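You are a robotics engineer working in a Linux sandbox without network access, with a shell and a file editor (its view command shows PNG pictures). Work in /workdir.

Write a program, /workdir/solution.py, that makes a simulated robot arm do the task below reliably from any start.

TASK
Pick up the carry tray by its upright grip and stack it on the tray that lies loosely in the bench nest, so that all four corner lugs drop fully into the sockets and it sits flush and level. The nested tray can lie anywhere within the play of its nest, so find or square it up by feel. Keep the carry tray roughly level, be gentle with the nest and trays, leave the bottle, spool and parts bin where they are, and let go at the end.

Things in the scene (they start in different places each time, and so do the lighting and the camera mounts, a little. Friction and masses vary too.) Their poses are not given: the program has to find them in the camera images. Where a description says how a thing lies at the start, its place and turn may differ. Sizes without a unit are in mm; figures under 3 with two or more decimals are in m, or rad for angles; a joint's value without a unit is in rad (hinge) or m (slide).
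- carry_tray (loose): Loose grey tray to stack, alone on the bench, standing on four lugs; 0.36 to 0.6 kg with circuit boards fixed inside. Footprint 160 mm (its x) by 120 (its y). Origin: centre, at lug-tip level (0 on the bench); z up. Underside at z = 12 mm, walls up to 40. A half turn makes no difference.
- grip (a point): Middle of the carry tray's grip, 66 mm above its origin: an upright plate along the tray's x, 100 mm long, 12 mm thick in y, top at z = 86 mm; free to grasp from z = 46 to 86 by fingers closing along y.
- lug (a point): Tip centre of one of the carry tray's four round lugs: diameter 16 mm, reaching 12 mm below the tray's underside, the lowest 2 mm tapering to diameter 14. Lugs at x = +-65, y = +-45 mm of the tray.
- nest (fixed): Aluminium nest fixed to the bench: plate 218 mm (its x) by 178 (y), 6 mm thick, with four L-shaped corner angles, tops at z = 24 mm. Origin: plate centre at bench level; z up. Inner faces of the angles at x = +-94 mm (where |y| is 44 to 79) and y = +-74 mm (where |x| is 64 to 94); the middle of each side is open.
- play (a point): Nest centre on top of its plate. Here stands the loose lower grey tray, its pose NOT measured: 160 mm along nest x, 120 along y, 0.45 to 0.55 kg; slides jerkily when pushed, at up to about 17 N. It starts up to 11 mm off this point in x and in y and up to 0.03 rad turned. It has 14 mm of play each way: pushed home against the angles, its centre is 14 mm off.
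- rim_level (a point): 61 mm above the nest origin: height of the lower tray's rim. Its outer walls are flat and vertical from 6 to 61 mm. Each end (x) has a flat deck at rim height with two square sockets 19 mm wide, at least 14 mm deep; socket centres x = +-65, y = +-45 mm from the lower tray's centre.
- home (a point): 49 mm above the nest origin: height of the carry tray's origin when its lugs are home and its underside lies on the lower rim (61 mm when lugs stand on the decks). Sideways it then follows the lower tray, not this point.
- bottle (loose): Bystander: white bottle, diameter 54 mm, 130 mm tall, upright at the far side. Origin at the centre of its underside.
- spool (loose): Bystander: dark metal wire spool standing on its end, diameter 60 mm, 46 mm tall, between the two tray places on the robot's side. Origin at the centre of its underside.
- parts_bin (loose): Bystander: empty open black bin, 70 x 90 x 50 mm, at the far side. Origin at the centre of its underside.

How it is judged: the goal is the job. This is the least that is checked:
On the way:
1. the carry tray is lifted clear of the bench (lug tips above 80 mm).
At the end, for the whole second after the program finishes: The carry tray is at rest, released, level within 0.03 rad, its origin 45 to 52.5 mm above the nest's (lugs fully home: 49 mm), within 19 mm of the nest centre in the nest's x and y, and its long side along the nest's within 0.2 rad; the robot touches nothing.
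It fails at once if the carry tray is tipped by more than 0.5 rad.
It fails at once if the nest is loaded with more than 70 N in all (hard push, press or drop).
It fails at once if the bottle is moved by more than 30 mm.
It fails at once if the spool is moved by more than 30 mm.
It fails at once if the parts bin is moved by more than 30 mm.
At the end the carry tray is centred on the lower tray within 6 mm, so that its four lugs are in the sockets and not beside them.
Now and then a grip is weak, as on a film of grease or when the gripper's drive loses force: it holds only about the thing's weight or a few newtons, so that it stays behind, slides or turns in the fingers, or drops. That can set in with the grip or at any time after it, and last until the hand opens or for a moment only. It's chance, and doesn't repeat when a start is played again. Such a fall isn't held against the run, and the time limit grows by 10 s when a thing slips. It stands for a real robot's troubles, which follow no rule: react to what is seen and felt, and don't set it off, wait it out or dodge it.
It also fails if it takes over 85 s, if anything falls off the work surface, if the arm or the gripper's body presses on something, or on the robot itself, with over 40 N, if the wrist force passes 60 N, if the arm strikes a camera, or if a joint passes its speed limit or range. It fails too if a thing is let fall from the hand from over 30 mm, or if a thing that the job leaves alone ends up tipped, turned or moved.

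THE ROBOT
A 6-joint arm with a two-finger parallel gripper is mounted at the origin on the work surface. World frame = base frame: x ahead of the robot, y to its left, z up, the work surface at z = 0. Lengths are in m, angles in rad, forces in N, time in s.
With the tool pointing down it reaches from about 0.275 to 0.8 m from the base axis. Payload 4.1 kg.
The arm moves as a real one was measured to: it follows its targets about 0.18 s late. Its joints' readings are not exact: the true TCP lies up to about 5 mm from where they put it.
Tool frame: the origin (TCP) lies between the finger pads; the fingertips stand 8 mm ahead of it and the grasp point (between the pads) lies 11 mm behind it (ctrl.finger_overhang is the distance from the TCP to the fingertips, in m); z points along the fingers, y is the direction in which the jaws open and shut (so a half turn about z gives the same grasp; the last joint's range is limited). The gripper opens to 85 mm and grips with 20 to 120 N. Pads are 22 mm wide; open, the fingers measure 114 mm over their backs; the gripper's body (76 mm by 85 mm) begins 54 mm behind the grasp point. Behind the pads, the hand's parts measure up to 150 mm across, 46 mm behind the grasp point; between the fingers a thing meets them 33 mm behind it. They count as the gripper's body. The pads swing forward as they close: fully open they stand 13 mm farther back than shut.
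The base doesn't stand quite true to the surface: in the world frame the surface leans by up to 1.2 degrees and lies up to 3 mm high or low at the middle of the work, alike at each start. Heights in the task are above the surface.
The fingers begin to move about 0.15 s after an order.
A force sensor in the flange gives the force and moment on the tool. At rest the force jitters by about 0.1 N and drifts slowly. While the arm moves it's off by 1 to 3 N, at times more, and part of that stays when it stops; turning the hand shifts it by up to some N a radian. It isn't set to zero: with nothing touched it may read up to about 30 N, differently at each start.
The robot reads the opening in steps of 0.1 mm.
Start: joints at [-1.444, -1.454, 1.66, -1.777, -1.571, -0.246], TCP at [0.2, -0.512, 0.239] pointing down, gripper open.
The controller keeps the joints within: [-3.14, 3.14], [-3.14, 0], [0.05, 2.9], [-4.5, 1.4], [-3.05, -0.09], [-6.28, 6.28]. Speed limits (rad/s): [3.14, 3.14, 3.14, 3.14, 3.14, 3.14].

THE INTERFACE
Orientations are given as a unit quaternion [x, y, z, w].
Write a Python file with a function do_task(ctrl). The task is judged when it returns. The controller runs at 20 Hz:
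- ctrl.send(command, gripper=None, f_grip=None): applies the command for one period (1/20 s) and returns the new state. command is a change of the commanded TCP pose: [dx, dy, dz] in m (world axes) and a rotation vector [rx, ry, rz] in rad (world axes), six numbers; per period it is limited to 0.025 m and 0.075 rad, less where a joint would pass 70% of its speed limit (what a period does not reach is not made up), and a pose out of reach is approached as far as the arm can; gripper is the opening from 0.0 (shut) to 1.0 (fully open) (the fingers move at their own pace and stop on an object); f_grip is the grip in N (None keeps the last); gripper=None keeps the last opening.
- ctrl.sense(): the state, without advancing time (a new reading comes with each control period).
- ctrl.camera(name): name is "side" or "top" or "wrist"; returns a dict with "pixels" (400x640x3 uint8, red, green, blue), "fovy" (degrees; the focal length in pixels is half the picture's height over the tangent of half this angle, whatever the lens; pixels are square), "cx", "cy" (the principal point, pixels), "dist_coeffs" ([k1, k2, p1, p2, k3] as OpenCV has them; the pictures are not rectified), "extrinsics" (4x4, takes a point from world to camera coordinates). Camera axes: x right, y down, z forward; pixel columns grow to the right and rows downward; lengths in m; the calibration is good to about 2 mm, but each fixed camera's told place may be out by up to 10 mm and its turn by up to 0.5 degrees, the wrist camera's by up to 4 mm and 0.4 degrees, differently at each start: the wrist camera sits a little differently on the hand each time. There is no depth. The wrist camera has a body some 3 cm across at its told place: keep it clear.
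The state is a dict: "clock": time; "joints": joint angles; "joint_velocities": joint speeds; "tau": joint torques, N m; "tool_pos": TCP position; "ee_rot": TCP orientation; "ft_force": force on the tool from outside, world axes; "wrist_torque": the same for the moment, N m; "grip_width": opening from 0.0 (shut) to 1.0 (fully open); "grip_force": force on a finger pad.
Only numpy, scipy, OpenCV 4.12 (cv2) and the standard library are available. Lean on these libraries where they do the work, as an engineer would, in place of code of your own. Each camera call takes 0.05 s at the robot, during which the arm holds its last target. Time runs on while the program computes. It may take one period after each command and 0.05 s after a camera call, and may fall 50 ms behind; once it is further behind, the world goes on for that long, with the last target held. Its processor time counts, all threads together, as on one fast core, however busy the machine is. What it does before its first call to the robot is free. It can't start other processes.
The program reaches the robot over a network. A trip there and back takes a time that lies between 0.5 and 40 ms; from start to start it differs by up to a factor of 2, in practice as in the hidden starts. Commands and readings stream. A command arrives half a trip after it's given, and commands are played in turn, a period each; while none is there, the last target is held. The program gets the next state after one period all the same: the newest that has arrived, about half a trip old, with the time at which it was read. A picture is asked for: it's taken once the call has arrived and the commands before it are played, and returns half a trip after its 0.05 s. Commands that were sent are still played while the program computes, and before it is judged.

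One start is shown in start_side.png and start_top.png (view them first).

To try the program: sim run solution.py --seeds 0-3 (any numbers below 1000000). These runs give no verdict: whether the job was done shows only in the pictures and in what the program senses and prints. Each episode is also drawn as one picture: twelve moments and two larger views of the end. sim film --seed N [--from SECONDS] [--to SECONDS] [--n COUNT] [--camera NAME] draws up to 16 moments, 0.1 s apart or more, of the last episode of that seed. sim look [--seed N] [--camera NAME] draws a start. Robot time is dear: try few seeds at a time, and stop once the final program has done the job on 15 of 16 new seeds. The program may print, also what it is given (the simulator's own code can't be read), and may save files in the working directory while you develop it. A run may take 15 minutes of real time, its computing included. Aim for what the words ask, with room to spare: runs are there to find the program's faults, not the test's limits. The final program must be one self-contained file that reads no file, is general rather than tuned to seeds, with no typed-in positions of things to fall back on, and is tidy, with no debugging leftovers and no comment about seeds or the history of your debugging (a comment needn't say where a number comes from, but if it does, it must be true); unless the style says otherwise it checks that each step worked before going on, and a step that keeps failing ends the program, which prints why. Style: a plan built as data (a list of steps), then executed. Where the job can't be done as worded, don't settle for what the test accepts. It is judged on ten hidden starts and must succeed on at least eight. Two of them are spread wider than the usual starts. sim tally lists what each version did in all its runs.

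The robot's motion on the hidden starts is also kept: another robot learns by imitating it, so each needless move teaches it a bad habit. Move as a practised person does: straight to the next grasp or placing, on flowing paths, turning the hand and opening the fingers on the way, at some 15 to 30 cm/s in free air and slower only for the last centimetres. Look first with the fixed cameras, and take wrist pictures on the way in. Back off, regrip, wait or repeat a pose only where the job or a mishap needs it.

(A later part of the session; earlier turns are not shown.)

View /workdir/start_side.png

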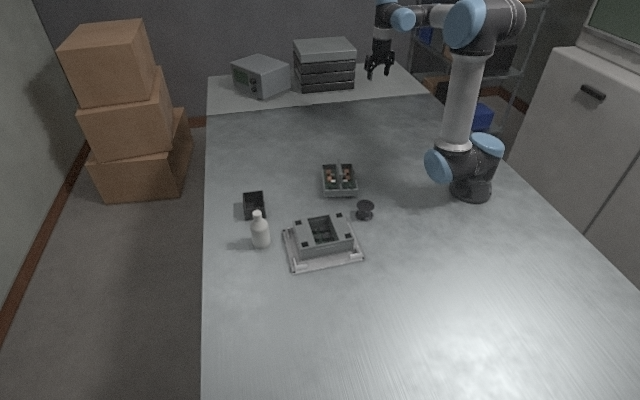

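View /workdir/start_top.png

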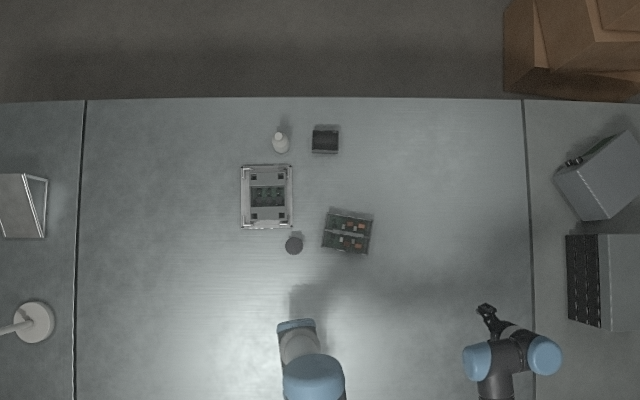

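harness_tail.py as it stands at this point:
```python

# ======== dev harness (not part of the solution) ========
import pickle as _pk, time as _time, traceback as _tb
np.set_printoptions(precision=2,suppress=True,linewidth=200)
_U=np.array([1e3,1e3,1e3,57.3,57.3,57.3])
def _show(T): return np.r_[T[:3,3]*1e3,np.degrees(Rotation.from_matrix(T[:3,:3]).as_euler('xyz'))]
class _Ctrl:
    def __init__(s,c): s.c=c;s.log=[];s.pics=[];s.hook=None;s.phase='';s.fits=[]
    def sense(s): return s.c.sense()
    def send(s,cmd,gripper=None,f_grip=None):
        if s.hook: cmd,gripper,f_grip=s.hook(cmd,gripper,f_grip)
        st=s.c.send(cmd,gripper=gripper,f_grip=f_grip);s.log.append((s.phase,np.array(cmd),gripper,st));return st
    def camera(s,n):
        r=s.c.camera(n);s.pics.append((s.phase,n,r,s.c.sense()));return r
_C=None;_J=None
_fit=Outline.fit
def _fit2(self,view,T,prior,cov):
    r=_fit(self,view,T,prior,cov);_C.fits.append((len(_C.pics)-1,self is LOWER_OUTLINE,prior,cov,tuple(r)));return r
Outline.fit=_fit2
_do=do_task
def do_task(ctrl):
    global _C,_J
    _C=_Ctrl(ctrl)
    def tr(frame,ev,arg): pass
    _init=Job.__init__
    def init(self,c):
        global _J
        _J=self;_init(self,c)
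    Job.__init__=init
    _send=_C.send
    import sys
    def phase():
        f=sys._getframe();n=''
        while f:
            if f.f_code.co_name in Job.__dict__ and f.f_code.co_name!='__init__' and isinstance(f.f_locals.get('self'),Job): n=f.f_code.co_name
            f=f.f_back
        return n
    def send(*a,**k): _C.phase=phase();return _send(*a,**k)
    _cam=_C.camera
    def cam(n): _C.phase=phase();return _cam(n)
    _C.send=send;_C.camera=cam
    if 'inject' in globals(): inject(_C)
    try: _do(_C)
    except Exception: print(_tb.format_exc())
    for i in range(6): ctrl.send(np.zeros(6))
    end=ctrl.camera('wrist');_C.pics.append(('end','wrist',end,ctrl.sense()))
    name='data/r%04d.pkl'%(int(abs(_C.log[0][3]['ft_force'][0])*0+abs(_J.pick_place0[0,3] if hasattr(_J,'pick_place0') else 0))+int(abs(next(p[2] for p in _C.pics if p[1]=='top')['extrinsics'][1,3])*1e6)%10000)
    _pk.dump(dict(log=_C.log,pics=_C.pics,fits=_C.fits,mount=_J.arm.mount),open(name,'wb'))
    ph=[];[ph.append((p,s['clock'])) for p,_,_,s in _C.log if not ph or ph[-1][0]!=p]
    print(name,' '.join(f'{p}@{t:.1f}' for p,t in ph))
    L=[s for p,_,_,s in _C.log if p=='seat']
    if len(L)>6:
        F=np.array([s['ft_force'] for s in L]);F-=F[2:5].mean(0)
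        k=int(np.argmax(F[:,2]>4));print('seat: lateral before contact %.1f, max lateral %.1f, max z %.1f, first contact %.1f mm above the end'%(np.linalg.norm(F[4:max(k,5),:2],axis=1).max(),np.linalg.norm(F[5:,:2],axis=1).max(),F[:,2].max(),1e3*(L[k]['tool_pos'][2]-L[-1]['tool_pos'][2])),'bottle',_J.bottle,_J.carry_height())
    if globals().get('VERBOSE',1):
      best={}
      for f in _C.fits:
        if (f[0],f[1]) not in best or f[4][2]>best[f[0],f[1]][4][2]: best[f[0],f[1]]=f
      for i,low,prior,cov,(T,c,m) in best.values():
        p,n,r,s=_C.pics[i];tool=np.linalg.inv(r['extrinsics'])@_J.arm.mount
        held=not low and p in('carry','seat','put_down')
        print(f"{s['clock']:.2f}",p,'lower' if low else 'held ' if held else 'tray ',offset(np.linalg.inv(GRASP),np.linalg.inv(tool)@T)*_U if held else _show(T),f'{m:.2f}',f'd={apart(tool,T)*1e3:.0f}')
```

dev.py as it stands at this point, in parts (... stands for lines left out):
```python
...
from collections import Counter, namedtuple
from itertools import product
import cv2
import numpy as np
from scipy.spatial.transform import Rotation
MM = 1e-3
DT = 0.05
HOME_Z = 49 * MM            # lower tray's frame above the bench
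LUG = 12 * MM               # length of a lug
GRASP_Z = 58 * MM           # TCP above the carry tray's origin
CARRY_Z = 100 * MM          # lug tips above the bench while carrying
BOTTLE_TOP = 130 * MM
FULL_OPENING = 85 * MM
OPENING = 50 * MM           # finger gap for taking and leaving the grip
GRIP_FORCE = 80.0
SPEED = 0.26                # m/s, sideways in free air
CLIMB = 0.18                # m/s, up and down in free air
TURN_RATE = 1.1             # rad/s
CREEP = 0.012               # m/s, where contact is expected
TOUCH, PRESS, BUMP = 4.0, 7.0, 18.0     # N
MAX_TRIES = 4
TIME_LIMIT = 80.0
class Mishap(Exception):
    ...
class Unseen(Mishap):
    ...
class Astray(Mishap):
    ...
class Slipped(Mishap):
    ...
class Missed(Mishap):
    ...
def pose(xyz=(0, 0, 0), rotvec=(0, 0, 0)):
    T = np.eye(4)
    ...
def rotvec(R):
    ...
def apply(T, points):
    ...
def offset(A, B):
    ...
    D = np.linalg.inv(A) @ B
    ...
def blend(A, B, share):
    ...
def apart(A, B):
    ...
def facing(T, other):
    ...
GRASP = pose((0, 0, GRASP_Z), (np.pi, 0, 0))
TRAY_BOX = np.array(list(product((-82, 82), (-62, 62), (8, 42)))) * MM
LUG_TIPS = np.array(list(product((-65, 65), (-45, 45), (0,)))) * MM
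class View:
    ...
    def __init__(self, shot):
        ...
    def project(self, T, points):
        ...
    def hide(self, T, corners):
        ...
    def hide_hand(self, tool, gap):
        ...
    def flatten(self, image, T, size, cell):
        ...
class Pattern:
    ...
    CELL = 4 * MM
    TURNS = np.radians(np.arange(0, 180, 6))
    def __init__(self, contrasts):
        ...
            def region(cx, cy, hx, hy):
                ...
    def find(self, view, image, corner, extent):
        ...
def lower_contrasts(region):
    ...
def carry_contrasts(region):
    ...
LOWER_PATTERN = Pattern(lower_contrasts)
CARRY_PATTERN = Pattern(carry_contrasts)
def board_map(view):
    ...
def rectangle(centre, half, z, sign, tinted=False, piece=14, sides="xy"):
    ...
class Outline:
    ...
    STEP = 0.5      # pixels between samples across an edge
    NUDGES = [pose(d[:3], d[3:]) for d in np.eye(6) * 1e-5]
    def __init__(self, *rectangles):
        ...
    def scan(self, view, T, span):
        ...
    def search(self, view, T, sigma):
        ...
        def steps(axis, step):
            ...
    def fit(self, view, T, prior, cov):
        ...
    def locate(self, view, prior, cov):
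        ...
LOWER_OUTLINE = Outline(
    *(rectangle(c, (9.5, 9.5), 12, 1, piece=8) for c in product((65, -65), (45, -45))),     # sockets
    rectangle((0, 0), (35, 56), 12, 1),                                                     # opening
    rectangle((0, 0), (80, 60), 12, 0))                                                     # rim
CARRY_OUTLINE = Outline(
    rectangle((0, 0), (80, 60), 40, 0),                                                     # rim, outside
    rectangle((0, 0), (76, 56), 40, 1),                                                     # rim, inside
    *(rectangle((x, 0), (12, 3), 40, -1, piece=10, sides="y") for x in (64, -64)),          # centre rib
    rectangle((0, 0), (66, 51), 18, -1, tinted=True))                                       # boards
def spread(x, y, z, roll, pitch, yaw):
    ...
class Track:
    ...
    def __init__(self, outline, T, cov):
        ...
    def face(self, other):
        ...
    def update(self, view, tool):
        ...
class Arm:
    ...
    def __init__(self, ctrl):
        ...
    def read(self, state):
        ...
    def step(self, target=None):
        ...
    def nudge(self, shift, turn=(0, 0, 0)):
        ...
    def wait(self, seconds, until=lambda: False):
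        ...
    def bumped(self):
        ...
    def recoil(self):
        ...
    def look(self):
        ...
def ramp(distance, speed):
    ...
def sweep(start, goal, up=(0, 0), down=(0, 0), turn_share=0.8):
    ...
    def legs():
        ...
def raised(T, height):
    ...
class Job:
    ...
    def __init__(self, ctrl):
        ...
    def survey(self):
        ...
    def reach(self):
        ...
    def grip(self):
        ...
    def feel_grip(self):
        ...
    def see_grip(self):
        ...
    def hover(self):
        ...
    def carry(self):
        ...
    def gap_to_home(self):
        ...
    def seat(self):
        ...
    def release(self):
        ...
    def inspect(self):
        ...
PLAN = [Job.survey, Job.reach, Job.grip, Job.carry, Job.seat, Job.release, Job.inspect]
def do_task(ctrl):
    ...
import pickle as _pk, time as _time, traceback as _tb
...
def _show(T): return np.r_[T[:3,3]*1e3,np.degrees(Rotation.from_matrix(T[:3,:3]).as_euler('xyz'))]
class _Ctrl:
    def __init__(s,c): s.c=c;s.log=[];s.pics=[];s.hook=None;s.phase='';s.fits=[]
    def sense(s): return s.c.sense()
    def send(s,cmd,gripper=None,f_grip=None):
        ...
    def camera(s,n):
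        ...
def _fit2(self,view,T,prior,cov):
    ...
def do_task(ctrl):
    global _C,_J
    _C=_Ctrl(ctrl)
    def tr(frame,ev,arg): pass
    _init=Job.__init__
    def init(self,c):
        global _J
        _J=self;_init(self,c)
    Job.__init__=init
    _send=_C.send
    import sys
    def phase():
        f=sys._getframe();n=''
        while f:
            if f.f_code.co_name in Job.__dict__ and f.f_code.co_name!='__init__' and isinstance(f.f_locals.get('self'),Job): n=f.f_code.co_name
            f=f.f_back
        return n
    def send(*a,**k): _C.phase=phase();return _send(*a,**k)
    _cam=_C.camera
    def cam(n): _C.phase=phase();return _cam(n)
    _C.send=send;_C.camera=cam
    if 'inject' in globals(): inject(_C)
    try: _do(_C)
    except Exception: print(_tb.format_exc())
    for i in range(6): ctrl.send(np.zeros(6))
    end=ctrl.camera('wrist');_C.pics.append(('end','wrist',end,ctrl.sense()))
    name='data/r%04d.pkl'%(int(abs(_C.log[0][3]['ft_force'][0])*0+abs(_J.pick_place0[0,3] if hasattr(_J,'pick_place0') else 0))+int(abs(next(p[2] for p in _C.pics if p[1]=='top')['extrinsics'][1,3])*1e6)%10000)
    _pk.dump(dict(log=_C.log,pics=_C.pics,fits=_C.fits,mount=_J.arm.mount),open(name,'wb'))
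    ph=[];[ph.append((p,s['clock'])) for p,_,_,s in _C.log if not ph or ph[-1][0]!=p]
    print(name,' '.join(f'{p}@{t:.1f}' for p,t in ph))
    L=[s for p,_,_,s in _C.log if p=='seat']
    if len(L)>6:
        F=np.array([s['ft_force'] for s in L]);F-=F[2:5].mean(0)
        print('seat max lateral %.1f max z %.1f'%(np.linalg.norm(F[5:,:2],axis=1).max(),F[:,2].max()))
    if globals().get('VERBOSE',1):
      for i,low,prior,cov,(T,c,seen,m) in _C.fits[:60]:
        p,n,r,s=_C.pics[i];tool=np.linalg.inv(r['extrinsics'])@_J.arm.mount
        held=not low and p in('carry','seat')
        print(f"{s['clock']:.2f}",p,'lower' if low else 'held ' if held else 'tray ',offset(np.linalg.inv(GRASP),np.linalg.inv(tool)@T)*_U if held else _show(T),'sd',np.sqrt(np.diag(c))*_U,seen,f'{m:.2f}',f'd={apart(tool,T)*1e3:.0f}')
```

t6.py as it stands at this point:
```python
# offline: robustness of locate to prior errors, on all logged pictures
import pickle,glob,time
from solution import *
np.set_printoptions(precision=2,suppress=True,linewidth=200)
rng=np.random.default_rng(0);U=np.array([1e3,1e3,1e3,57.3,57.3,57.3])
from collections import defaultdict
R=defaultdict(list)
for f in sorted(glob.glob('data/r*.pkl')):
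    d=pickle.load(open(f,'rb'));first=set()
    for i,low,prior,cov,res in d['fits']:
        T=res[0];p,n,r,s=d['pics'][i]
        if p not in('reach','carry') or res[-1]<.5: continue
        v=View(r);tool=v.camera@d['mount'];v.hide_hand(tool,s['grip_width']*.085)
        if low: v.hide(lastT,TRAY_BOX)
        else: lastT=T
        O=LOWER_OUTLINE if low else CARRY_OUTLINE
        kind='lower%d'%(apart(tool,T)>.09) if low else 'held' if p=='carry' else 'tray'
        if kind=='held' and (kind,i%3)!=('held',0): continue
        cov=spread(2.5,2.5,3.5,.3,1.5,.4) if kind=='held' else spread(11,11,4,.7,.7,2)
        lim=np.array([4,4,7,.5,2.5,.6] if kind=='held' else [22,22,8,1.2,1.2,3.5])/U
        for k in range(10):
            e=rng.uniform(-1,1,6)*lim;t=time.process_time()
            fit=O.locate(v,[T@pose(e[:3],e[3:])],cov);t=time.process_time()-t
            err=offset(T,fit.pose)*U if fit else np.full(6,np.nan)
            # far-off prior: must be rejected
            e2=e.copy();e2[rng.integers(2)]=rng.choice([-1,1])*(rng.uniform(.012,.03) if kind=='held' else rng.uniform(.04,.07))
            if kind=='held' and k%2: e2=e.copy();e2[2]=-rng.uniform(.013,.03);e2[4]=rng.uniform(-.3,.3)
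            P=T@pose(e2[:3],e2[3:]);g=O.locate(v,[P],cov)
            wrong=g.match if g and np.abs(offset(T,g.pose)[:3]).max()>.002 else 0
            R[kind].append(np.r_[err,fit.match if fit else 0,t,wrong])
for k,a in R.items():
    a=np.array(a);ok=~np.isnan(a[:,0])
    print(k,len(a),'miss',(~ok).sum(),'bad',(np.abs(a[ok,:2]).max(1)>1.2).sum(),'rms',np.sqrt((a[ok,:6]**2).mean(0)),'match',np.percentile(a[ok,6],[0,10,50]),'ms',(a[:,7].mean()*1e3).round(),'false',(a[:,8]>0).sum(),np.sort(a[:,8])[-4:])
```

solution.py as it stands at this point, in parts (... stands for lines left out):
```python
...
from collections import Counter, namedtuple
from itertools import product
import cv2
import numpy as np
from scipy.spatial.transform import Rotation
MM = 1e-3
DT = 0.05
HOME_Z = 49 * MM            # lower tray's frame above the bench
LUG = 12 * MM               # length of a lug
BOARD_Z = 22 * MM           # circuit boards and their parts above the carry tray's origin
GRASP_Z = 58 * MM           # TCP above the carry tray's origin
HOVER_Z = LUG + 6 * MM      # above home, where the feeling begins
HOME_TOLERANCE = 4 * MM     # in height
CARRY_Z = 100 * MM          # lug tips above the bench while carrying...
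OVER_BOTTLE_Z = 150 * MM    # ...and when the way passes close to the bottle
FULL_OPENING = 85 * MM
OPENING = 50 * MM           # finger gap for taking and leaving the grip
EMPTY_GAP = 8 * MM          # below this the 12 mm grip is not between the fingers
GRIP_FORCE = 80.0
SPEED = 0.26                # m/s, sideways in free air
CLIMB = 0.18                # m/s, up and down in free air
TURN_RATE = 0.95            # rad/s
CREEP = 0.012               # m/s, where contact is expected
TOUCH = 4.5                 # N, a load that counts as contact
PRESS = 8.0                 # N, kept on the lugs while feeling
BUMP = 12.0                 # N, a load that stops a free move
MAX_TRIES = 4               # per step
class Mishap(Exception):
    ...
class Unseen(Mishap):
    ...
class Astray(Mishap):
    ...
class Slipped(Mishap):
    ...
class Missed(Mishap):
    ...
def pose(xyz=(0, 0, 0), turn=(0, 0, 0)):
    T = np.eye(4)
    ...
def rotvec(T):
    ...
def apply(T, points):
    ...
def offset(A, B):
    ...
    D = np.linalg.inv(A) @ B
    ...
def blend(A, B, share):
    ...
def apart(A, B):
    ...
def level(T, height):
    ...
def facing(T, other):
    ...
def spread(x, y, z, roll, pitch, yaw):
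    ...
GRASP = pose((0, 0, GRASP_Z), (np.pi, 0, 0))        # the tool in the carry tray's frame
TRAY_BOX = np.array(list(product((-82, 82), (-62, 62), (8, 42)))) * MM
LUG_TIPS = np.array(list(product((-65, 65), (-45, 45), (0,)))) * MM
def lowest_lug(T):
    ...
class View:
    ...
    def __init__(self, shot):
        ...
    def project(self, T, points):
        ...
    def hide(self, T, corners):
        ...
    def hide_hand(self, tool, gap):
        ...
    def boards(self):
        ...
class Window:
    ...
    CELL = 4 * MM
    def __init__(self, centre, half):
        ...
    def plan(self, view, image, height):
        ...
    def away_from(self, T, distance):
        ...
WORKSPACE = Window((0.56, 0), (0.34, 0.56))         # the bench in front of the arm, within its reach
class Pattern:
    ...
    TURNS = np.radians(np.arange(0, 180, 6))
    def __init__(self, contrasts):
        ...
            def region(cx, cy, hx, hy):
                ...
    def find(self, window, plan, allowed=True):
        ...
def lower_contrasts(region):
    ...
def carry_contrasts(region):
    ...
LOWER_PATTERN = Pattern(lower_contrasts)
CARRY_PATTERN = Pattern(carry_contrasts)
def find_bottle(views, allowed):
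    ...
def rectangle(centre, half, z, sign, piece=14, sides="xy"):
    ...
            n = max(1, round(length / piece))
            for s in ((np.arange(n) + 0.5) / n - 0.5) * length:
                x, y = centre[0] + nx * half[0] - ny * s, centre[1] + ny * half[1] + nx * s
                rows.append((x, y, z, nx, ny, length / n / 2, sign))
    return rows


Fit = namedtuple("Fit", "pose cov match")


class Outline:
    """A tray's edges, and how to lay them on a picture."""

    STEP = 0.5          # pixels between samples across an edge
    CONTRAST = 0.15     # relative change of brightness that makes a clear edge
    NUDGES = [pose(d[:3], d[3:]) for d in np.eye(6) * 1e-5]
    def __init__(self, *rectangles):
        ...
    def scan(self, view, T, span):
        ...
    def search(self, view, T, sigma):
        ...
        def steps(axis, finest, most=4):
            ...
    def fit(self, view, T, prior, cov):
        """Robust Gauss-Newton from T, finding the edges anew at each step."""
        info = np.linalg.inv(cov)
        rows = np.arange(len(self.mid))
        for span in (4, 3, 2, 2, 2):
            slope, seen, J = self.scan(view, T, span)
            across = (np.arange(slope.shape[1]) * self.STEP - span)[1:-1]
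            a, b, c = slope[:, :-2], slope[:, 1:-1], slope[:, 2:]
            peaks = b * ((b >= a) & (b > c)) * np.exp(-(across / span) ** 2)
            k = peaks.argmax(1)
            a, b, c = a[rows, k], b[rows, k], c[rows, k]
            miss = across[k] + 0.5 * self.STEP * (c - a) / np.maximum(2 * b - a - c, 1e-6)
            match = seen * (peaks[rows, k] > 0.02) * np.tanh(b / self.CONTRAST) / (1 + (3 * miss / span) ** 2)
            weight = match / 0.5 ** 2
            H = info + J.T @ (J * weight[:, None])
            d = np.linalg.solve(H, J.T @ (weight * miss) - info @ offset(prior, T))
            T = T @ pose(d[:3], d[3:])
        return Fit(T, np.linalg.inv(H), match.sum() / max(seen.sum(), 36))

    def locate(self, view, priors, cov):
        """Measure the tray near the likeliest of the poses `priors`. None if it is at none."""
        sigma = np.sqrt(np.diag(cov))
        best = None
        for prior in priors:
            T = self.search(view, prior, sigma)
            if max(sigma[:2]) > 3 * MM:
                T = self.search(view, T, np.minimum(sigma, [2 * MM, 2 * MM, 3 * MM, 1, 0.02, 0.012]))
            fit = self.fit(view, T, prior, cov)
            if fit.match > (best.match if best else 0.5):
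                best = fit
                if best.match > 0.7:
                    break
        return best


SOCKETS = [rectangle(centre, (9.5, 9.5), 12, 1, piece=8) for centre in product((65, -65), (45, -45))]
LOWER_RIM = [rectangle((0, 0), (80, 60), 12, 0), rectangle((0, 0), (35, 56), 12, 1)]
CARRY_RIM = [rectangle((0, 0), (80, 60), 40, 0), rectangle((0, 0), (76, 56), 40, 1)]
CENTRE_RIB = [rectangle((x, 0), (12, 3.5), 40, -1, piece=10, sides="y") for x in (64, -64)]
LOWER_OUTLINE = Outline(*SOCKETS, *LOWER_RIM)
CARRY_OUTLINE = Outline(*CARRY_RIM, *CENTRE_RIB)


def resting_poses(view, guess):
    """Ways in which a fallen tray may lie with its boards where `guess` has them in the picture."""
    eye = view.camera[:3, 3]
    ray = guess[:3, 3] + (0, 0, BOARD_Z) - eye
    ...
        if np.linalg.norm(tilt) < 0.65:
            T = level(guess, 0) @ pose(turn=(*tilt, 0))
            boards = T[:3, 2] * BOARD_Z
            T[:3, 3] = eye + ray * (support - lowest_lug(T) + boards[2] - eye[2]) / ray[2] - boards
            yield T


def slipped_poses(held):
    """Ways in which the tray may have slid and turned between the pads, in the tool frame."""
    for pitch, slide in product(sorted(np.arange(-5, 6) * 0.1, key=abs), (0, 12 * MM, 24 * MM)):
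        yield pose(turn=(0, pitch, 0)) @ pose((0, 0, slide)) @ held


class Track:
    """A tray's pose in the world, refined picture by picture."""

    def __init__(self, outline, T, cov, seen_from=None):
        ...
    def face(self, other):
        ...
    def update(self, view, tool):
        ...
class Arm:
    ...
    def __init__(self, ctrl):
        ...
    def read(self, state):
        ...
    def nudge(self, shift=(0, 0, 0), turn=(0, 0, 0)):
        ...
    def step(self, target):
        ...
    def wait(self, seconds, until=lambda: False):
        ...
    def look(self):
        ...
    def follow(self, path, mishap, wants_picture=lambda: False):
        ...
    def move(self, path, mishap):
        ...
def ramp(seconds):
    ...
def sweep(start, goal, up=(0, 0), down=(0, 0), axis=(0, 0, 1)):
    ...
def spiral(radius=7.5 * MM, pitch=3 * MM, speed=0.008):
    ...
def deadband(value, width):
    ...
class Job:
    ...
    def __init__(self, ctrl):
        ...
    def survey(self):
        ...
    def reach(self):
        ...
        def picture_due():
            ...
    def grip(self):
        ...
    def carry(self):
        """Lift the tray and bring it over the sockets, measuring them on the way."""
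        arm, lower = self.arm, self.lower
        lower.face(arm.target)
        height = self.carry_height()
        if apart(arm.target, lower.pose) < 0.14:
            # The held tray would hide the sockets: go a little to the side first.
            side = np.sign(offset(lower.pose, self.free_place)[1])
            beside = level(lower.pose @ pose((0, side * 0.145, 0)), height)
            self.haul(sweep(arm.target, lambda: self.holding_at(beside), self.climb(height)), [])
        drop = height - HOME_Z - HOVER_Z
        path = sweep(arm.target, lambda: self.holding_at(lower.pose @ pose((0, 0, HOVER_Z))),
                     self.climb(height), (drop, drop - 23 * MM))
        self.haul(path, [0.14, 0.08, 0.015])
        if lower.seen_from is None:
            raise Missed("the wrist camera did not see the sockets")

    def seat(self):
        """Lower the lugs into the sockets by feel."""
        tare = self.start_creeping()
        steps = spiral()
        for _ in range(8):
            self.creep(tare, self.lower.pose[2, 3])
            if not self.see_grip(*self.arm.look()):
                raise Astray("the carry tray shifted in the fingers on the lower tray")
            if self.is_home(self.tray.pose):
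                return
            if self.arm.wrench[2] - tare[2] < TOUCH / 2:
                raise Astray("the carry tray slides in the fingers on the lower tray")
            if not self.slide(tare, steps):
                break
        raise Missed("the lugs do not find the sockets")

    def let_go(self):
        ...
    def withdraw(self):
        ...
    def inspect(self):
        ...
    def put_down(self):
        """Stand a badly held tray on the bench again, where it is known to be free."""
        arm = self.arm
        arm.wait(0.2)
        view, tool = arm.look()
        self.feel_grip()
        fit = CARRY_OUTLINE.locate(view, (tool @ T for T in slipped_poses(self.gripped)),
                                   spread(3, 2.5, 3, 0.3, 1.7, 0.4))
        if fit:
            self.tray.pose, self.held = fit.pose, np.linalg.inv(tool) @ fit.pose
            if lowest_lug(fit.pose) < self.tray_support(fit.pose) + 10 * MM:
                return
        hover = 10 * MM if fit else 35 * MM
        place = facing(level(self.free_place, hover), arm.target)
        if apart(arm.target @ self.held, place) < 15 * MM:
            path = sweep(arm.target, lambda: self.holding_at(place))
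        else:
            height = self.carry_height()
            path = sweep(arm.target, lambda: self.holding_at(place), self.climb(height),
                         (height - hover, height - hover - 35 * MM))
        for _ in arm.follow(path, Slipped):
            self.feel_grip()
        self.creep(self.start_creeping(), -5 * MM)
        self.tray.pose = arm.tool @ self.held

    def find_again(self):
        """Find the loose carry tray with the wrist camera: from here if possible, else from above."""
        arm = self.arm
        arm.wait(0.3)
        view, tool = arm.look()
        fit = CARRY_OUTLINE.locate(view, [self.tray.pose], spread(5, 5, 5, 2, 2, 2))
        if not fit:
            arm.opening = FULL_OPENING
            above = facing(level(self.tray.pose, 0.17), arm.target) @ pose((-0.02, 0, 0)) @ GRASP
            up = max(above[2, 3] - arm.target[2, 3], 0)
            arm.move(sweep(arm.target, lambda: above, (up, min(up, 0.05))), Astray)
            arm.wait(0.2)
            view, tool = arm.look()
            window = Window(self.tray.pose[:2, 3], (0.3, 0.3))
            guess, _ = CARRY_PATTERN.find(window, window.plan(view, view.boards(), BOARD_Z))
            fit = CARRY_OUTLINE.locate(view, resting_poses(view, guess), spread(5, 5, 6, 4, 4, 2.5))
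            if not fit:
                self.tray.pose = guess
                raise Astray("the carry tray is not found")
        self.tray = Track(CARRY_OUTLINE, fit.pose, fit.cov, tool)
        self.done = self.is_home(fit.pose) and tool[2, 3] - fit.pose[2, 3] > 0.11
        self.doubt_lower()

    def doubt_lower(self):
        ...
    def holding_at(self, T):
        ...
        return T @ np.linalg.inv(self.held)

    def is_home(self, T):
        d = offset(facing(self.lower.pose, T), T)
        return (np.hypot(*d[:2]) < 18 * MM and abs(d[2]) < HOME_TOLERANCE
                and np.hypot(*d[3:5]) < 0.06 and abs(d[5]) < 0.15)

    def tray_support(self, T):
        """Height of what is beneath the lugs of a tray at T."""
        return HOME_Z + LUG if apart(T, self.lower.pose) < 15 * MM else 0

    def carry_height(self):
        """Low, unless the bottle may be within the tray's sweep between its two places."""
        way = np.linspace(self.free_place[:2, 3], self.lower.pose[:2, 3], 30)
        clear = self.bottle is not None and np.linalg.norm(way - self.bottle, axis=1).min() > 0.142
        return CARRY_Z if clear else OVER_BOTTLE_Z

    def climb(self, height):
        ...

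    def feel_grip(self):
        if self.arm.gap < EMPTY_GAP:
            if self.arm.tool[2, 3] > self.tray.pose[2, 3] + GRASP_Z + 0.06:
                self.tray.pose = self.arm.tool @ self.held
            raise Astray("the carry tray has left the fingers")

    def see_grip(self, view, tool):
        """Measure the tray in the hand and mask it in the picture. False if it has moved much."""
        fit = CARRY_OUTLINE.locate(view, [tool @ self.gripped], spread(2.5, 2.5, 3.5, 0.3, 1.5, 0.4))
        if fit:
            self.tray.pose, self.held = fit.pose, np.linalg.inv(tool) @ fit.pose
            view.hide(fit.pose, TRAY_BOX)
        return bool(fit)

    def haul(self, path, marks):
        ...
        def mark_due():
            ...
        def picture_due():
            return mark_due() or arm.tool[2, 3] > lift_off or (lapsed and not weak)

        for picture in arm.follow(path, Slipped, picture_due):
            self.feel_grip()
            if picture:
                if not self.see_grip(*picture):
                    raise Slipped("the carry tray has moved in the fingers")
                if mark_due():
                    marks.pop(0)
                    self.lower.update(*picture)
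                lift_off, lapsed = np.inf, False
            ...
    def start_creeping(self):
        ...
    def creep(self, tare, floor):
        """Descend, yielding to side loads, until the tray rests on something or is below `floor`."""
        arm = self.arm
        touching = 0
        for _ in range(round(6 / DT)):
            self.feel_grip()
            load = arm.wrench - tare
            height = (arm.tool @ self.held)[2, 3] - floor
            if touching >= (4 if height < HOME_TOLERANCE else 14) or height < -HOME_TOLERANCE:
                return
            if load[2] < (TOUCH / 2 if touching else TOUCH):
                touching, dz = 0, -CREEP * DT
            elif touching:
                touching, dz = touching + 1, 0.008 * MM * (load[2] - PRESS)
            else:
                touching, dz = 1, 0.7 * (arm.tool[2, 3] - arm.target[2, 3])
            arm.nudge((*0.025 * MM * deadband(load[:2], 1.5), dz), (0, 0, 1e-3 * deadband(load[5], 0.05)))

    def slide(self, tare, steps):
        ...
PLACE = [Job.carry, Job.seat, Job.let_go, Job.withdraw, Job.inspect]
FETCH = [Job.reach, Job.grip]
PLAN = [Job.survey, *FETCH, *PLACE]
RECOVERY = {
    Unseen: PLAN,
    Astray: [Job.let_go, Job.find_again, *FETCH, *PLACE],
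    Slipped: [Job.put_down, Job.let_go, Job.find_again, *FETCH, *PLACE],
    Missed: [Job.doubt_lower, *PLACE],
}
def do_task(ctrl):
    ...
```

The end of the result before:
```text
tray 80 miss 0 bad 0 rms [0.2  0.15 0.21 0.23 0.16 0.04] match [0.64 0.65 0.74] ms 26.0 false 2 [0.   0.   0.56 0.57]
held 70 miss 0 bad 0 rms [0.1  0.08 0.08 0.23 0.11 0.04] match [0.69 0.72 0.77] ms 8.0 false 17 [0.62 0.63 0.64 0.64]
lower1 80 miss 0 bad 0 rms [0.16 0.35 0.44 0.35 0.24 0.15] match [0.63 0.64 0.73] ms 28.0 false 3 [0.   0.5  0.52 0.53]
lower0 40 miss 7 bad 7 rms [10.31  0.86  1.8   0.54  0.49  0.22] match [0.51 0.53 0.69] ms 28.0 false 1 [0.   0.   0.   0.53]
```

```bash
cd /workdir; cat > t7.py <<'E'
import pickle,glob,time
from solution import *
import solution
np.set_printoptions(precision=2,suppress=True,linewidth=200)
d=pickle.load(open('data/r3171.pkl','rb'))
p,n,r,s=[x for x in d['pics'] if x[0]=='carry'][2]
v=View(r);tool=v.camera@d['mount'];v.hide_hand(tool,.011);T=tool@np.linalg.inv(GRASP);v.hide(T,TRAY_BOX)
for h in (.051,.101):
  print('d    ',np.arange(60,241,20))
  for a in (-60,-45,-30,-15,0,15,30,45,60):
    row=[]
    for D in np.arange(60,241,20)*MM:
        seen=LOWER_OUTLINE.scan(v,T@pose((D*np.sin(np.radians(a)),D*np.cos(np.radians(a)),-h)),2)[1];row.append('%2d/%2d'%(seen.sum(),seen[:32].sum()))
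    print('%4d'%a,' '.join(row))
rng=np.random.default_rng(0)
top=[rectangle((0,0),(49.5,5.5),86,0)]
for name,O,c in (('base',CARRY_OUTLINE,.15),('c.25',CARRY_OUTLINE,.25),('grip',Outline(*CARRY_RIM,*CENTRE_RIB,*top),.15)):
  Outline.CONTRAST=c;tr=[];fa=[]
  for f in sorted(glob.glob('data/r*.pkl')):
    d=pickle.load(open(f,'rb'))
    for i,low,prior,cov,res in d['fits']:
        p,n,r,s=d['pics'][i]
        if low or p!='carry':continue
        v=View(r);tool=v.camera@d['mount'];v.hide_hand(tool,.011);T=res[0];cov=spread(2.5,2.5,3.5,.3,1.5,.4);sg=np.sqrt(np.diag(cov))
        m=O.fit(v,T,T,cov).match;tr.append(m)
        for k in range(15):
            P=T@pose((0,0,.058))@pose((0,0,rng.uniform(0,.03)),(0,rng.uniform(-.3,.3),0))@pose((0,0,-.058))
            g=O.fit(v,O.search(v,P,sg),P,cov)
            if np.abs(offset(T,g.pose)[:3]).max()>.003: fa.append((g.match,m-g.match))
  fa=np.array(fa);print(name,'true',np.percentile(tr,[0,10,50]),'false',np.percentile(fa[:,0],[50,90,99,100]),'gap',np.percentile(fa[:,1],[0,1,10]))
E
python3 t7.py
```

```text
d     [ 60  80 100 120 140 160 180 200 220 240]
 -60  0/ 0 13/ 2 14/ 4 18/ 8 19/ 8 17/ 8 15/ 8 15/ 8 12/ 7  8/ 4
 -45 16/ 2 22/ 6 26/ 8 27/ 8 29/ 8 31/ 8 33/ 8 37/12 38/14 36/14
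 -30 24/ 6 34/12 37/12 42/14 47/15 56/20 69/24 71/24 66/20 56/15
 -15 34/15 40/16 46/16 50/16 58/18 84/26 88/28 85/28 71/24 61/21
   0 36/16 44/16 48/16 54/16 68/24 96/32 83/27 69/24 57/19 48/16
  15 45/18 52/20 59/22 64/24 73/26 93/32 76/25 63/23 50/16 42/16
  30 48/20 56/24 65/24 58/24 55/16 57/16 60/16 51/16 34/10 26/ 8
  45 44/18 59/22 47/16 41/ 8 43/ 8 35/ 8 37/ 8 40/13 37/16 27/11
  60 38/16 37/10 32/ 4 29/ 8 33/ 8 33/10 34/14 30/16 26/16 12/ 4
d     [ 60  80 100 120 140 160 180 200 220 240]
 -60  0/ 0  0/ 0  0/ 0 13/ 2 15/ 4 19/ 8 19/ 8 19/ 8 18/ 8 15/ 8
 -45  0/ 0 17/ 2 24/ 6 30/ 9 31/ 8 33/ 8 33/ 8 35/ 8 41/12 46/16
 -30 11/ 0 26/ 8 39/16 43/16 46/16 53/16 60/20 77/24 80/24 81/24
 -15 20/ 4 36/16 44/16 48/16 52/16 64/20 96/32 96/32 96/32 93/32
   0 20/ 4 36/16 44/16 48/16 56/16 68/24 96/32 96/32 88/29 71/24
  15 32/ 8 48/20 56/22 61/24 65/24 73/26 96/32 94/32 79/26 66/24
  30 36/16 48/20 63/24 66/24 61/24 57/16 59/16 66/16 63/16 45/16
  45 28/16 53/18 51/20 45/12 43/ 8 45/ 8 40/ 8 40/10 43/15 40/16
  60 38/16 34/16 22/ 4 31/ 2 32/ 4 35/10 37/14 38/16 28/16 18/ 8
base true [0.71 0.72 0.77] false [0.37 0.49 0.62 0.66] gap [0.13 0.14 0.29]
c.25 true [0.61 0.64 0.69] false [0.32 0.42 0.56 0.59] gap [0.12 0.13 0.27]
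grip true [0.69 0.7  0.75] false [0.36 0.48 0.59 0.61] gap [0.14 0.16 0.28]
```

```bash
cd /workdir; python3 - <<'E'
s=open('solution.py').read()
def rep(a,b):
    global s
    assert s.count(a)==1,(a,s.count(a));s=s.replace(a,b)
rep('Fit = namedtuple("Fit", "pose cov match")','Fit = namedtuple("Fit", "pose cov seen match")      # pieces in view, and the share that lie on edges')
rep("match.sum() / max(seen.sum(), 36))","seen.sum(), match.sum() / max(seen.sum(), 1))")
rep('''        best = None
        for prior in priors:
            T = self.search(view, prior, sigma)
            if max(sigma[:2]) > 3 * MM:''','''        rough = max(sigma[:2]) > 3 * MM
        best = None
        for prior in priors:
            T = self.search(view, prior, sigma)
            if rough:''')
rep('''            if fit.match > (best.match if best else 0.5):
                best = fit
                if best.match > 0.7:''','''            if fit.seen >= (40 if rough else 24) and fit.match > (best.match if best else 0.5):
                best = fit
                if best.match > 0.67:''')
rep('''CARRY_OUTLINE = Outline(*CARRY_RIM, *CENTRE_RIB)''','''CARRY_OUTLINE = Outline(*CARRY_RIM, *CENTRE_RIB, GRIP_TOP)''')
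rep('''LOWER_OUTLINE = Outline(''','''GRIP_TOP = rectangle((0, 0), (49.5, 5.5), 86, 0)
LOWER_OUTLINE = Outline(''')
rep('''def slipped_poses(held):
    """Ways in which the tray may have slid and turned between the pads, in the tool frame."""
    for pitch, slide in product(sorted(np.arange(-5, 6) * 0.1, key=abs), (0, 12 * MM, 24 * MM)):
        yield pose(turn=(0, pitch, 0)) @ pose((0, 0, slide)) @ held
''','''def slipped_poses(tool, held, most_turn):
    """Ways in which the tray may have slid and turned between the pads."""
    pitches = sorted(np.arange(-most_turn, most_turn + 0.05, 0.1), key=abs)
    for pitch, slide in product(pitches, (0, 12 * MM, 24 * MM)):
        yield tool @ pose(turn=(0, pitch, 0)) @ pose((0, 0, slide)) @ held
''')
rep('''        if apart(arm.target, lower.pose) < 0.14:
            # The held tray would hide the sockets: go a little to the side first.
            side = np.sign(offset(lower.pose, self.free_place)[1])
            beside = level(lower.pose @ pose((0, side * 0.145, 0)), height)
''','''        if abs(offset(lower.pose, arm.target)[1]) < 0.135:
            # From here the held tray would hide the sockets: come in from the side.
            side = np.sign(offset(lower.pose, self.free_place)[1])
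            beside = level(lower.pose @ pose((0, side * 0.15, 0)), height)
''')
rep('''        self.haul(path, [0.14, 0.08, 0.015])
        if lower.seen_from is None:
            raise Missed("the wrist camera did not see the sockets")
''','''        self.haul(path, [0.155, 0.09, 0.02])
''')
rep('''            if not self.see_grip(*self.arm.look()):
                raise Astray("the carry tray shifted''','''            if not self.see_grip(*self.arm.look(), most_turn=0.1):
                raise Astray("the carry tray shifted''')
rep('''        view, tool = arm.look()
        self.feel_grip()
        fit = CARRY_OUTLINE.locate(view, (tool @ T for T in slipped_poses(self.gripped)),
                                   spread(3, 2.5, 3, 0.3, 1.7, 0.4))
        if fit:
            self.tray.pose, self.held = fit.pose, np.linalg.inv(tool) @ fit.pose
            if lowest_lug(fit.pose) < self.tray_support(fit.pose) + 10 * MM:
                return
        hover = 10 * MM if fit else 35 * MM
''','''        self.feel_grip()
        seen = self.see_grip(*arm.look(), most_turn=0.5)
        support = HOME_Z + LUG if apart(self.tray.pose, self.lower.pose) < 15 * MM else 0
        if seen and self.tray.pose[2, 3] < support + 12 * MM:
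            return
        hover = 10 * MM if seen else 35 * MM
''')
rep('''    def tray_support(self, T):
        """Height of what is beneath the lugs of a tray at T."""
        return HOME_Z + LUG if apart(T, self.lower.pose) < 15 * MM else 0

''','')
rep('''    def see_grip(self, view, tool):
        """Measure the tray in the hand and mask it in the picture. False if it has moved much."""
        fit = CARRY_OUTLINE.locate(view, [tool @ self.gripped], spread(2.5, 2.5, 3.5, 0.3, 1.5, 0.4))
''','''    def see_grip(self, view, tool, most_turn):
        """Measure the tray in the hand and mask it in the picture. False if it is not found."""
        fit = CARRY_OUTLINE.locate(view, slipped_poses(tool, self.gripped, most_turn),
                                   spread(2.5, 2.5, 3, 0.3, 1.7, 0.4))
''')
rep('''                if not self.see_grip(*picture):
                    raise Slipped("the carry tray has moved in the fingers")
                if mark_due():
                    marks.pop(0)
                    self.lower.update(*picture)
''','''                seen = self.see_grip(*picture, most_turn=0.1)
                slip = offset(self.gripped, self.held)
                if not seen or abs(slip[2]) > 9 * MM or abs(slip[4]) > 0.08:
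                    raise Slipped("the carry tray has moved in the fingers")
                if mark_due():
                    marks.pop(0)
                    self.lower.update(*picture)
                    if self.lower.seen_from is None:
                        raise Missed("the wrist camera does not see the sockets")
''')
open('solution.py','w').write(s)
s=open('harness_tail.py').read()
s=s.replace("f[4][2]>best[f[0],f[1]][4][2]","f[4][3]>best[f[0],f[1]][4][3]").replace("(T,c,m) in","(T,c,seen,m) in").replace(",f'{m:.2f}'",",seen,f'{m:.2f}'")
open('harness_tail.py','w').write(s)
E
sed -i 's/fit=O.locate(v,\[T@pose(e\[:3\],e\[3:\])\],cov)/fit=O.locate(v,[T@pose(e[:3],e[3:])],cov)/' t6.py; python3 t6.py
cat > mk.sh <<'E'
#!/bin/bash
# usage: mk.sh name 'python defining inject(C)'
cd /workdir; { cat solution.py harness_tail.py; echo "$2"; } > $1.py
E
chmod +x mk.sh
./mk.sh dev ''; sim run dev.py --seeds 4-7
```

```text
tray 80 miss 0 bad 1 rms [0.24 0.35 0.87 0.27 0.12 0.04] match [0.59 0.65 0.72] ms 35.0 false 3 [0.   0.52 0.54 0.58]
held 70 miss 0 bad 0 rms [0.2  0.09 0.16 0.24 0.28 0.04] match [0.67 0.7  0.74] ms 11.0 false 16 [0.58 0.59 0.6  0.63]
lower1 80 miss 0 bad 0 rms [0.16 0.35 0.44 0.35 0.24 0.15] match [0.63 0.64 0.73] ms 27.0 false 2 [0.   0.   0.5  0.52]
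lower0 40 miss 35 bad 5 rms [26.49  0.76  1.26  0.45  0.57  0.21] match [0.51 0.51 0.53] ms 27.0 false 1 [0.   0.   0.   0.53]
seed 4: ran (11.96 s, 0.33 s of it while the program computed)
  peaks (forces smoothed over 0.04 s; joint_speed as a share of its limit): {'wrist_N': 13.02, 'joint_speed': 0.46}
  printed:
    The carry tray is stacked.
    data/r0370.pkl reach@0.6 grip@3.7 carry@4.2 seat@6.9 let_go@8.9 withdraw@9.2
    seat: lateral before contact 0.7, max lateral 5.2, max z 17.4, first contact 0.0 mm above the end bottle [0.82 0.1 ] 0.1
    2.88 reach tray  [ 623.04 -105.01   -0.03    0.75   -0.26 -153.58] 100 0.64 d=102
    3.15 reach tray  [ 622.44 -105.27    0.15    0.93   -0.31 -153.65] 100 0.67 d=38
    4.67 carry held  [0.41 1.2  0.11 0.11 0.35 0.21] 51 0.72 d=2
    6.18 carry held  [0.49 1.2  0.05 0.13 0.24 0.23] 51 0.80 d=1
    6.18 carry lower [559.67 320.72  44.14   0.63   0.19 162.83] 70 0.64 d=142
    6.49 carry held  [ 0.48  1.22 -0.04  0.11  0.21  0.2 ] 51 0.79 d=2
    6.49 carry lower [559.03 320.65  43.79   0.62   0.21 162.83] 43 0.67 d=62
    6.76 carry held  [ 0.38  1.2  -0.    0.06  0.31  0.22] 51 0.80 d=2
    6.76 carry lower [559.04 320.65  43.8    0.64   0.2  162.95] 8 0.91 d=11
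    8.82 seat held  [ 0.66  1.35 -0.05  0.12  0.04  0.27] 51 0.86 d=2
    10.29 inspect tray  [558.56 321.13  43.18   0.74  -0.06 162.94] 81 0.71 d=3
seed 5: ran (12.88 s, 0.28 s of it while the program computed)
  peaks (forces smoothed over 0.04 s; joint_speed as a share of its limit): {'wrist_N': 6.43, 'joint_speed': 0.4}
  printed:
    The carry tray is stacked.
    data/r2131.pkl reach@0.5 grip@4.3 carry@4.8 seat@8.0 let_go@9.8 withdraw@10.1
    seat: lateral before contact 0.6, max lateral 2.8, max z 11.9, first contact 0.6 mm above the end bottle [0.8  0.07] 0.1
    3.52 reach tray  [588.53 156.62  -3.14  -0.59  -0.51 -87.47] 83 0.77 d=96
    3.78 reach tray  [587.75 156.42  -2.99  -0.65  -0.49 -87.49] 90 0.78 d=33
    5.30 carry held  [ 0.5   0.59  0.62  0.06  0.1  -0.12] 51 0.77 d=1
    7.07 carry held  [ 0.9   0.37  0.15 -0.49 -0.43 -0.11] 51 0.80 d=1
    7.07 carry lower [ 631.23 -251.63   51.04   -0.79    0.31   -9.49] 72 0.63 d=142
    7.43 carry held  [ 0.97  0.39  0.06 -0.44 -0.49 -0.11] 51 0.81 d=1
    7.43 carry lower [ 632.71 -250.95   52.05   -0.82    0.32   -9.49] 48 0.74 d=73
    7.80 carry held  [ 0.73  0.6   0.29  0.33 -0.32 -0.08] 51 0.69 d=0
    7.80 carry lower [ 633.21 -251.03   52.04   -0.82    0.32   -9.49] 8 0.84 d=13
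    9.76 seat held  [ 0.76  0.65  0.35 -0.32 -0.2  -0.04] 51 0.76 d=1
    11.22 inspect tray  [ 633.43 -250.7    52.29   -1.48   -0.45   -9.4 ] 81 0.66 d=2
seed 6: ran (11.39 s, 0.3 s of it while the program computed)
  peaks (forces smoothed over 0.04 s; joint_speed as a share of its limit): {'wrist_N': 14.43, 'joint_speed': 0.16}
  printed:
    The carry tray is stacked.
    data/r4567.pkl reach@0.5 grip@3.2 carry@3.6 seat@6.3 let_go@8.3 withdraw@8.6
    seat: lateral before contact 0.6, max lateral 5.5, max z 19.7, first contact 0.0 mm above the end bottle [0.79 0.1 ] 0.1
    2.39 reach tray  [ 578.13 -210.84    7.55   -0.19   -0.33  -50.67] 86 0.61 d=104
    2.65 reach tray  [ 577.43 -211.08    7.88   -0.46   -0.52  -50.69] 88 0.67 d=40
    4.17 carry held  [ 0.2   0.24 -0.44  0.13 -0.07  0.19] 51 0.78 d=1
    5.53 carry held  [ 0.19  0.35 -0.6   0.25 -0.15  0.16] 51 0.76 d=0
    5.53 carry lower [563.   199.2   52.16  -0.57  -0.26  -6.94] 66 0.64 d=143
    5.84 carry held  [ 0.23  0.33 -0.56  0.22 -0.19  0.16] 51 0.79 d=0
    5.84 carry lower [561.97 198.8   52.16  -0.52  -0.31  -7.02] 37 0.81 d=63
    6.11 carry held  [ 0.18  0.33 -0.57  0.19 -0.15  0.13] 51 0.86 d=0
    6.11 carry lower [561.97 198.8   52.16  -0.52  -0.31  -7.02] 0 0.00 d=11
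    8.28 seat held  [-0.16  0.4  -0.58  0.16  0.15  0.11] 51 0.85 d=0
    9.73 inspect tray  [561.09 199.95  50.65   0.06  -0.11  -7.02] 81 0.73 d=1
seed 7: ran (12.27 s, 0.28 s of it while the program computed)
  peaks (forces smoothed over 0.04 s; joint_speed as a share of its limit): {'wrist_N': 17.29, 'joint_speed': 0.2}
  printed:
    The carry tray is stacked.
    data/r7684.pkl reach@0.5 grip@4.4 carry@4.8 seat@7.3 let_go@9.2 withdraw@9.5
    seat: lateral before contact 0.8, max lateral 6.2, max z 22.8, first contact 0.2 mm above the end bottle [0.82 0.02] 0.1
    3.58 reach tray  [587.19 178.88  -0.83  -0.48   0.84  11.89] 100 0.63 d=103
    3.85 reach tray  [586.73 178.78  -0.57  -0.54   0.58  11.87] 97 0.62 d=39
    5.37 carry held  [ 0.42  2.46  0.61  0.08 -0.16  0.22] 51 0.73 d=2
    6.53 carry held  [0.31 2.39 0.74 0.11 0.08 0.24] 51 0.83 d=2
    6.53 carry lower [ 488.65 -129.49   53.22   -0.82   -0.16  -11.67] 51 0.67 d=125
    6.75 carry held  [0.2  2.39 0.8  0.08 0.22 0.25] 51 0.80 d=2
    6.75 carry lower [ 489.04 -129.74   53.16   -0.88   -0.22  -11.69] 36 0.69 d=74
    7.12 carry held  [ 0.43  2.43  0.55  0.08 -0.1   0.23] 51 0.80 d=2
    7.12 carry lower [ 489.04 -129.74   53.16   -0.88   -0.22  -11.69] 0 0.00 d=8
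    9.13 seat held  [-0.05  2.82  0.51  0.12  0.26  0.26] 51 0.79 d=2
    10.60 inspect tray  [ 488.42 -128.73   52.8    -0.75    0.08  -11.9 ] 80 0.58 d=1
seed 4 drawn, picture: /workdir/pics/film_22_4.png
seed 5 drawn, picture: /workdir/pics/film_22_5.png
seed 6 drawn, picture: /workdir/pics/film_22_6.png
seed 7 drawn, picture: /workdir/pics/film_22_7.png
4 run
```

```bash
cd /workdir; python3 - <<'E'
s=open('solution.py').read()
a="touching, dz = 0, -CREEP * DT\n"
assert a in s
s=s.replace(a,"touching, dz = 0, -CREEP * DT * (1 if height > 5 * MM else 0.6)\n")
open('solution.py','w').write(s)
E
cat > inj.py <<'E'
def bias(C,e,once=True):
    c=Job.carry;st={'n':0}
    up=Track.update
    def update(self,view,tool):
        if self.outline is not LOWER_OUTLINE or st.get('off'): return up(self,view,tool)
        if hasattr(self,'true'): self.pose=self.true
        up(self,view,tool);self.true=self.pose;self.pose=self.pose@pose(np.array(e[:3])*MM,(0,0,np.radians(e[3])))
    Track.update=update
    def hook(cmd,g,f):
        if C.phase=='seat': st['off']=1
        return cmd,g,f
    C.hook=hook
def loosen(C,when,periods,mm,fake=False):
    st={'n':None}
    def hook(cmd,g,f):
        if st['n'] is None and C.phase in('carry','seat') and when(_J): st['n']=periods;print('inject at',C.log[-1][3]['clock'])
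        if st['n'] and g>0: st['n']=0
        if st['n']: st['n']-=1;g=mm/85;f=20
        return cmd,g,f
    C.hook=hook
    if fake:
        rd=Arm.read
        def read(self,s):
            rd(self,s)
            if st['n'] and self.gap<.014: self.grip_force=79
        Arm.read=read
def dist(J): return apart(J.arm.tool,J.lower.pose)
E
I=$(cat inj.py)
./mk.sh fa "$I
def inject(C): bias(C,(3,-3,0,0.8))"
./mk.sh fb "$I
def inject(C): loosen(C,lambda J:dist(J)<.3,4,15)"
./mk.sh fc "$I
def inject(C): loosen(C,lambda J:dist(J)<.17,4,15)"
(sim run fa.py --seeds 8 >a.txt 2>&1; sim run fb.py --seeds 4 >b.txt 2>&1; sim run fc.py --seeds 6 >c.txt 2>&1); cat a.txt b.txt c.txt
```

```text
seed 8: ran (16.33 s, 0.24 s of it while the program computed)
  peaks (forces smoothed over 0.04 s; joint_speed as a share of its limit): {'wrist_N': 8.81, 'joint_speed': 0.4}
  printed:
    The carry tray is stacked.
    data/r9519.pkl reach@0.5 grip@3.7 carry@4.1 seat@7.0 let_go@13.2 withdraw@13.5
    seat: lateral before contact 0.8, max lateral 3.2, max z 13.5, first contact 12.0 mm above the end bottle [ 0.83 -0.03] 0.1
    2.74 reach tray  [ 526.02 -250.61    5.18    0.49   -0.56 -157.73] 100 0.59 d=91
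    3.06 reach tray  [ 525.12 -250.58    5.33    0.53   -0.43 -157.78] 100 0.61 d=35
    4.62 carry held  [ 1.45  2.55  0.82  0.    0.02 -0.14] 51 0.70 d=4
    6.23 carry held  [ 1.25  2.51  1.   -0.06  0.39 -0.15] 51 0.80 d=3
    6.23 carry lower [ 535.36  228.05   49.01    0.13    0.07 -169.99] 61 0.68 d=146
    6.55 carry held  [ 1.11  2.56  1.01 -0.01  0.57 -0.15] 51 0.79 d=3
    6.55 carry lower [ 533.91  227.32   48.45    0.18    0.06 -169.92] 30 0.55 d=62
    6.77 carry held  [ 0.46  2.61 -3.88  0.2   1.05 -0.08] 51 0.76 d=3
    6.77 carry lower [ 533.91  227.32   48.45    0.18    0.06 -169.92] 0 0.00 d=14
    8.32 seat held  [ 0.72  2.84 -3.99  0.13  0.65 -0.21] 51 0.74 d=3
    13.19 seat held  [ 0.5   2.93 -3.89  0.1   0.96 -0.24] 51 0.74 d=3
    14.66 inspect tray  [ 527.02  226.63   47.8     0.24   -0.48 -169.18] 82 0.62 d=4
seed 8 drawn, picture: /workdir/pics/film_23_8.png
1 run
seed 4: ran (17.27 s, 0.29 s of it while the program computed)
  peaks (forces smoothed over 0.04 s; joint_speed as a share of its limit): {'wrist_N': 6.7, 'joint_speed': 0.46}
  printed:
    inject at 5.4083
    carry: the carry tray has left the fingers
    The carry tray is stacked.
    data/r0370.pkl reach@0.5 grip@3.6 carry@4.0 let_go@5.9 find_again@6.3 reach@8.4 grip@9.8 carry@10.3 seat@12.1 let_go@14.2 withdraw@14.5
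    seat: lateral before contact 0.6, max lateral 2.8, max z 11.6, first contact 0.1 mm above the end bottle [0.82 0.1 ] 0.1
    2.77 reach tray  [ 623.   -105.02   -0.03    0.72   -0.22 -153.6 ] 100 0.64 d=102
    3.04 reach tray  [ 622.46 -105.27    0.13    0.91   -0.29 -153.66] 100 0.67 d=38
    4.56 carry held  [0.48 1.21 0.1  0.11 0.26 0.21] 51 0.72 d=2
    6.58 find_again tray  [574.06 135.97 102.02  -0.41  -0.   163.5 ] 63 0.25 d=50
    8.28 find_again tray  [590.93 142.38  -3.65   0.6   -0.39 163.42] 100 0.67 d=14
    9.22 reach tray  [590.73 142.12  -3.33   0.8   -0.21 163.36] 100 0.69 d=3
    10.78 carry held  [-0.58  1.25  0.03  0.15  0.5   0.24] 51 0.82 d=2
    11.30 carry held  [-0.5   1.19 -0.01  0.13  0.45  0.24] 51 0.82 d=2
    11.30 carry lower [559.78 321.    43.81   0.66   0.37 162.76] 57 0.75 d=146
    11.62 carry held  [-0.43  1.22 -0.16  0.1   0.29  0.17] 51 0.76 d=2
    11.62 carry lower [559.13 320.69  43.76   0.61   0.34 162.79] 52 0.71 d=73
    11.93 carry held  [-0.45  1.21 -0.16  0.13  0.33  0.24] 51 0.81 d=2
    11.93 carry lower [559.1  320.7   43.77   0.62   0.33 162.87] 8 0.94 d=10
    14.14 seat held  [-0.21  1.38 -0.07  0.14  0.25  0.25] 51 0.86 d=2
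    15.60 inspect tray  [558.39 321.12  43.03   0.51  -0.03 162.77] 81 0.68 d=2
seed 4 drawn, picture: /workdir/pics/film_24_4.png
1 run
seed 6: ran (42.38 s, 23.47 s of it while the program computed)
  peaks (forces smoothed over 0.04 s; joint_speed as a share of its limit): {'wrist_N': 5.63, 'joint_speed': 0.3}
  printed:
    inject at 5.3333
    carry: the carry tray has moved in the fingers
    put_down: the carry tray has left the fingers
    find_again: the carry tray is not found
    find_again: the carry tray is not found
    find_again: the carry tray is not found
    find_again: the carry tray is not found
    Giving up: find_again failed 4 times.
    data/r4567.pkl reach@0.5 grip@3.2 carry@3.6 put_down@5.9 let_go@6.1 find_again@6.5
    2.36 reach tray  [ 578.13 -210.81    7.56   -0.19   -0.29  -50.7 ] 86 0.62 d=104
    2.62 reach tray  [ 577.43 -211.08    7.88   -0.45   -0.48  -50.7 ] 88 0.67 d=40
    4.13 carry held  [ 0.18  0.25 -0.43  0.12 -0.12  0.19] 51 0.80 d=1
    5.50 carry held  [ 0.19  0.35 -0.6   0.24 -0.18  0.15] 51 0.76 d=0
    5.50 carry lower [563.03 199.11  52.22  -0.56  -0.26  -6.92] 66 0.64 d=143
    5.81 carry held  [-4.37  0.43 -2.19  0.04  0.92 -0.17] 51 0.31 d=4
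    6.78 find_again tray  [564.66  61.13  98.37  -1.01  -0.31 -10.67] 31 0.10 d=124
    8.75 find_again tray  [555.13 166.53  75.49 -35.39   0.53 171.09] 81 0.33 d=108
    14.99 find_again tray  [551.05 166.81  -1.72  -0.01  -1.13 170.94] 100 0.26 d=108
    16.85 find_again tray  [590.71 166.62  43.34 -33.42   3.83  89.12] 100 0.27 d=67
    22.94 find_again tray  [539.41 167.74   3.94   0.42  -1.58  99.97] 100 0.16 d=17
    25.96 find_again tray  [552.34 153.8   29.8   -0.43  -3.41 171.42] 100 0.32 d=26
    31.98 find_again tray  [561.17 161.14 -15.36  -0.22   0.08 170.88] 100 0.29 d=22
    34.84 find_again tray  [554.28 146.34  38.86   9.73  -6.21 170.63] 100 0.30 d=26
seed 6 drawn, picture: /workdir/pics/film_25_6.png
1 run
```

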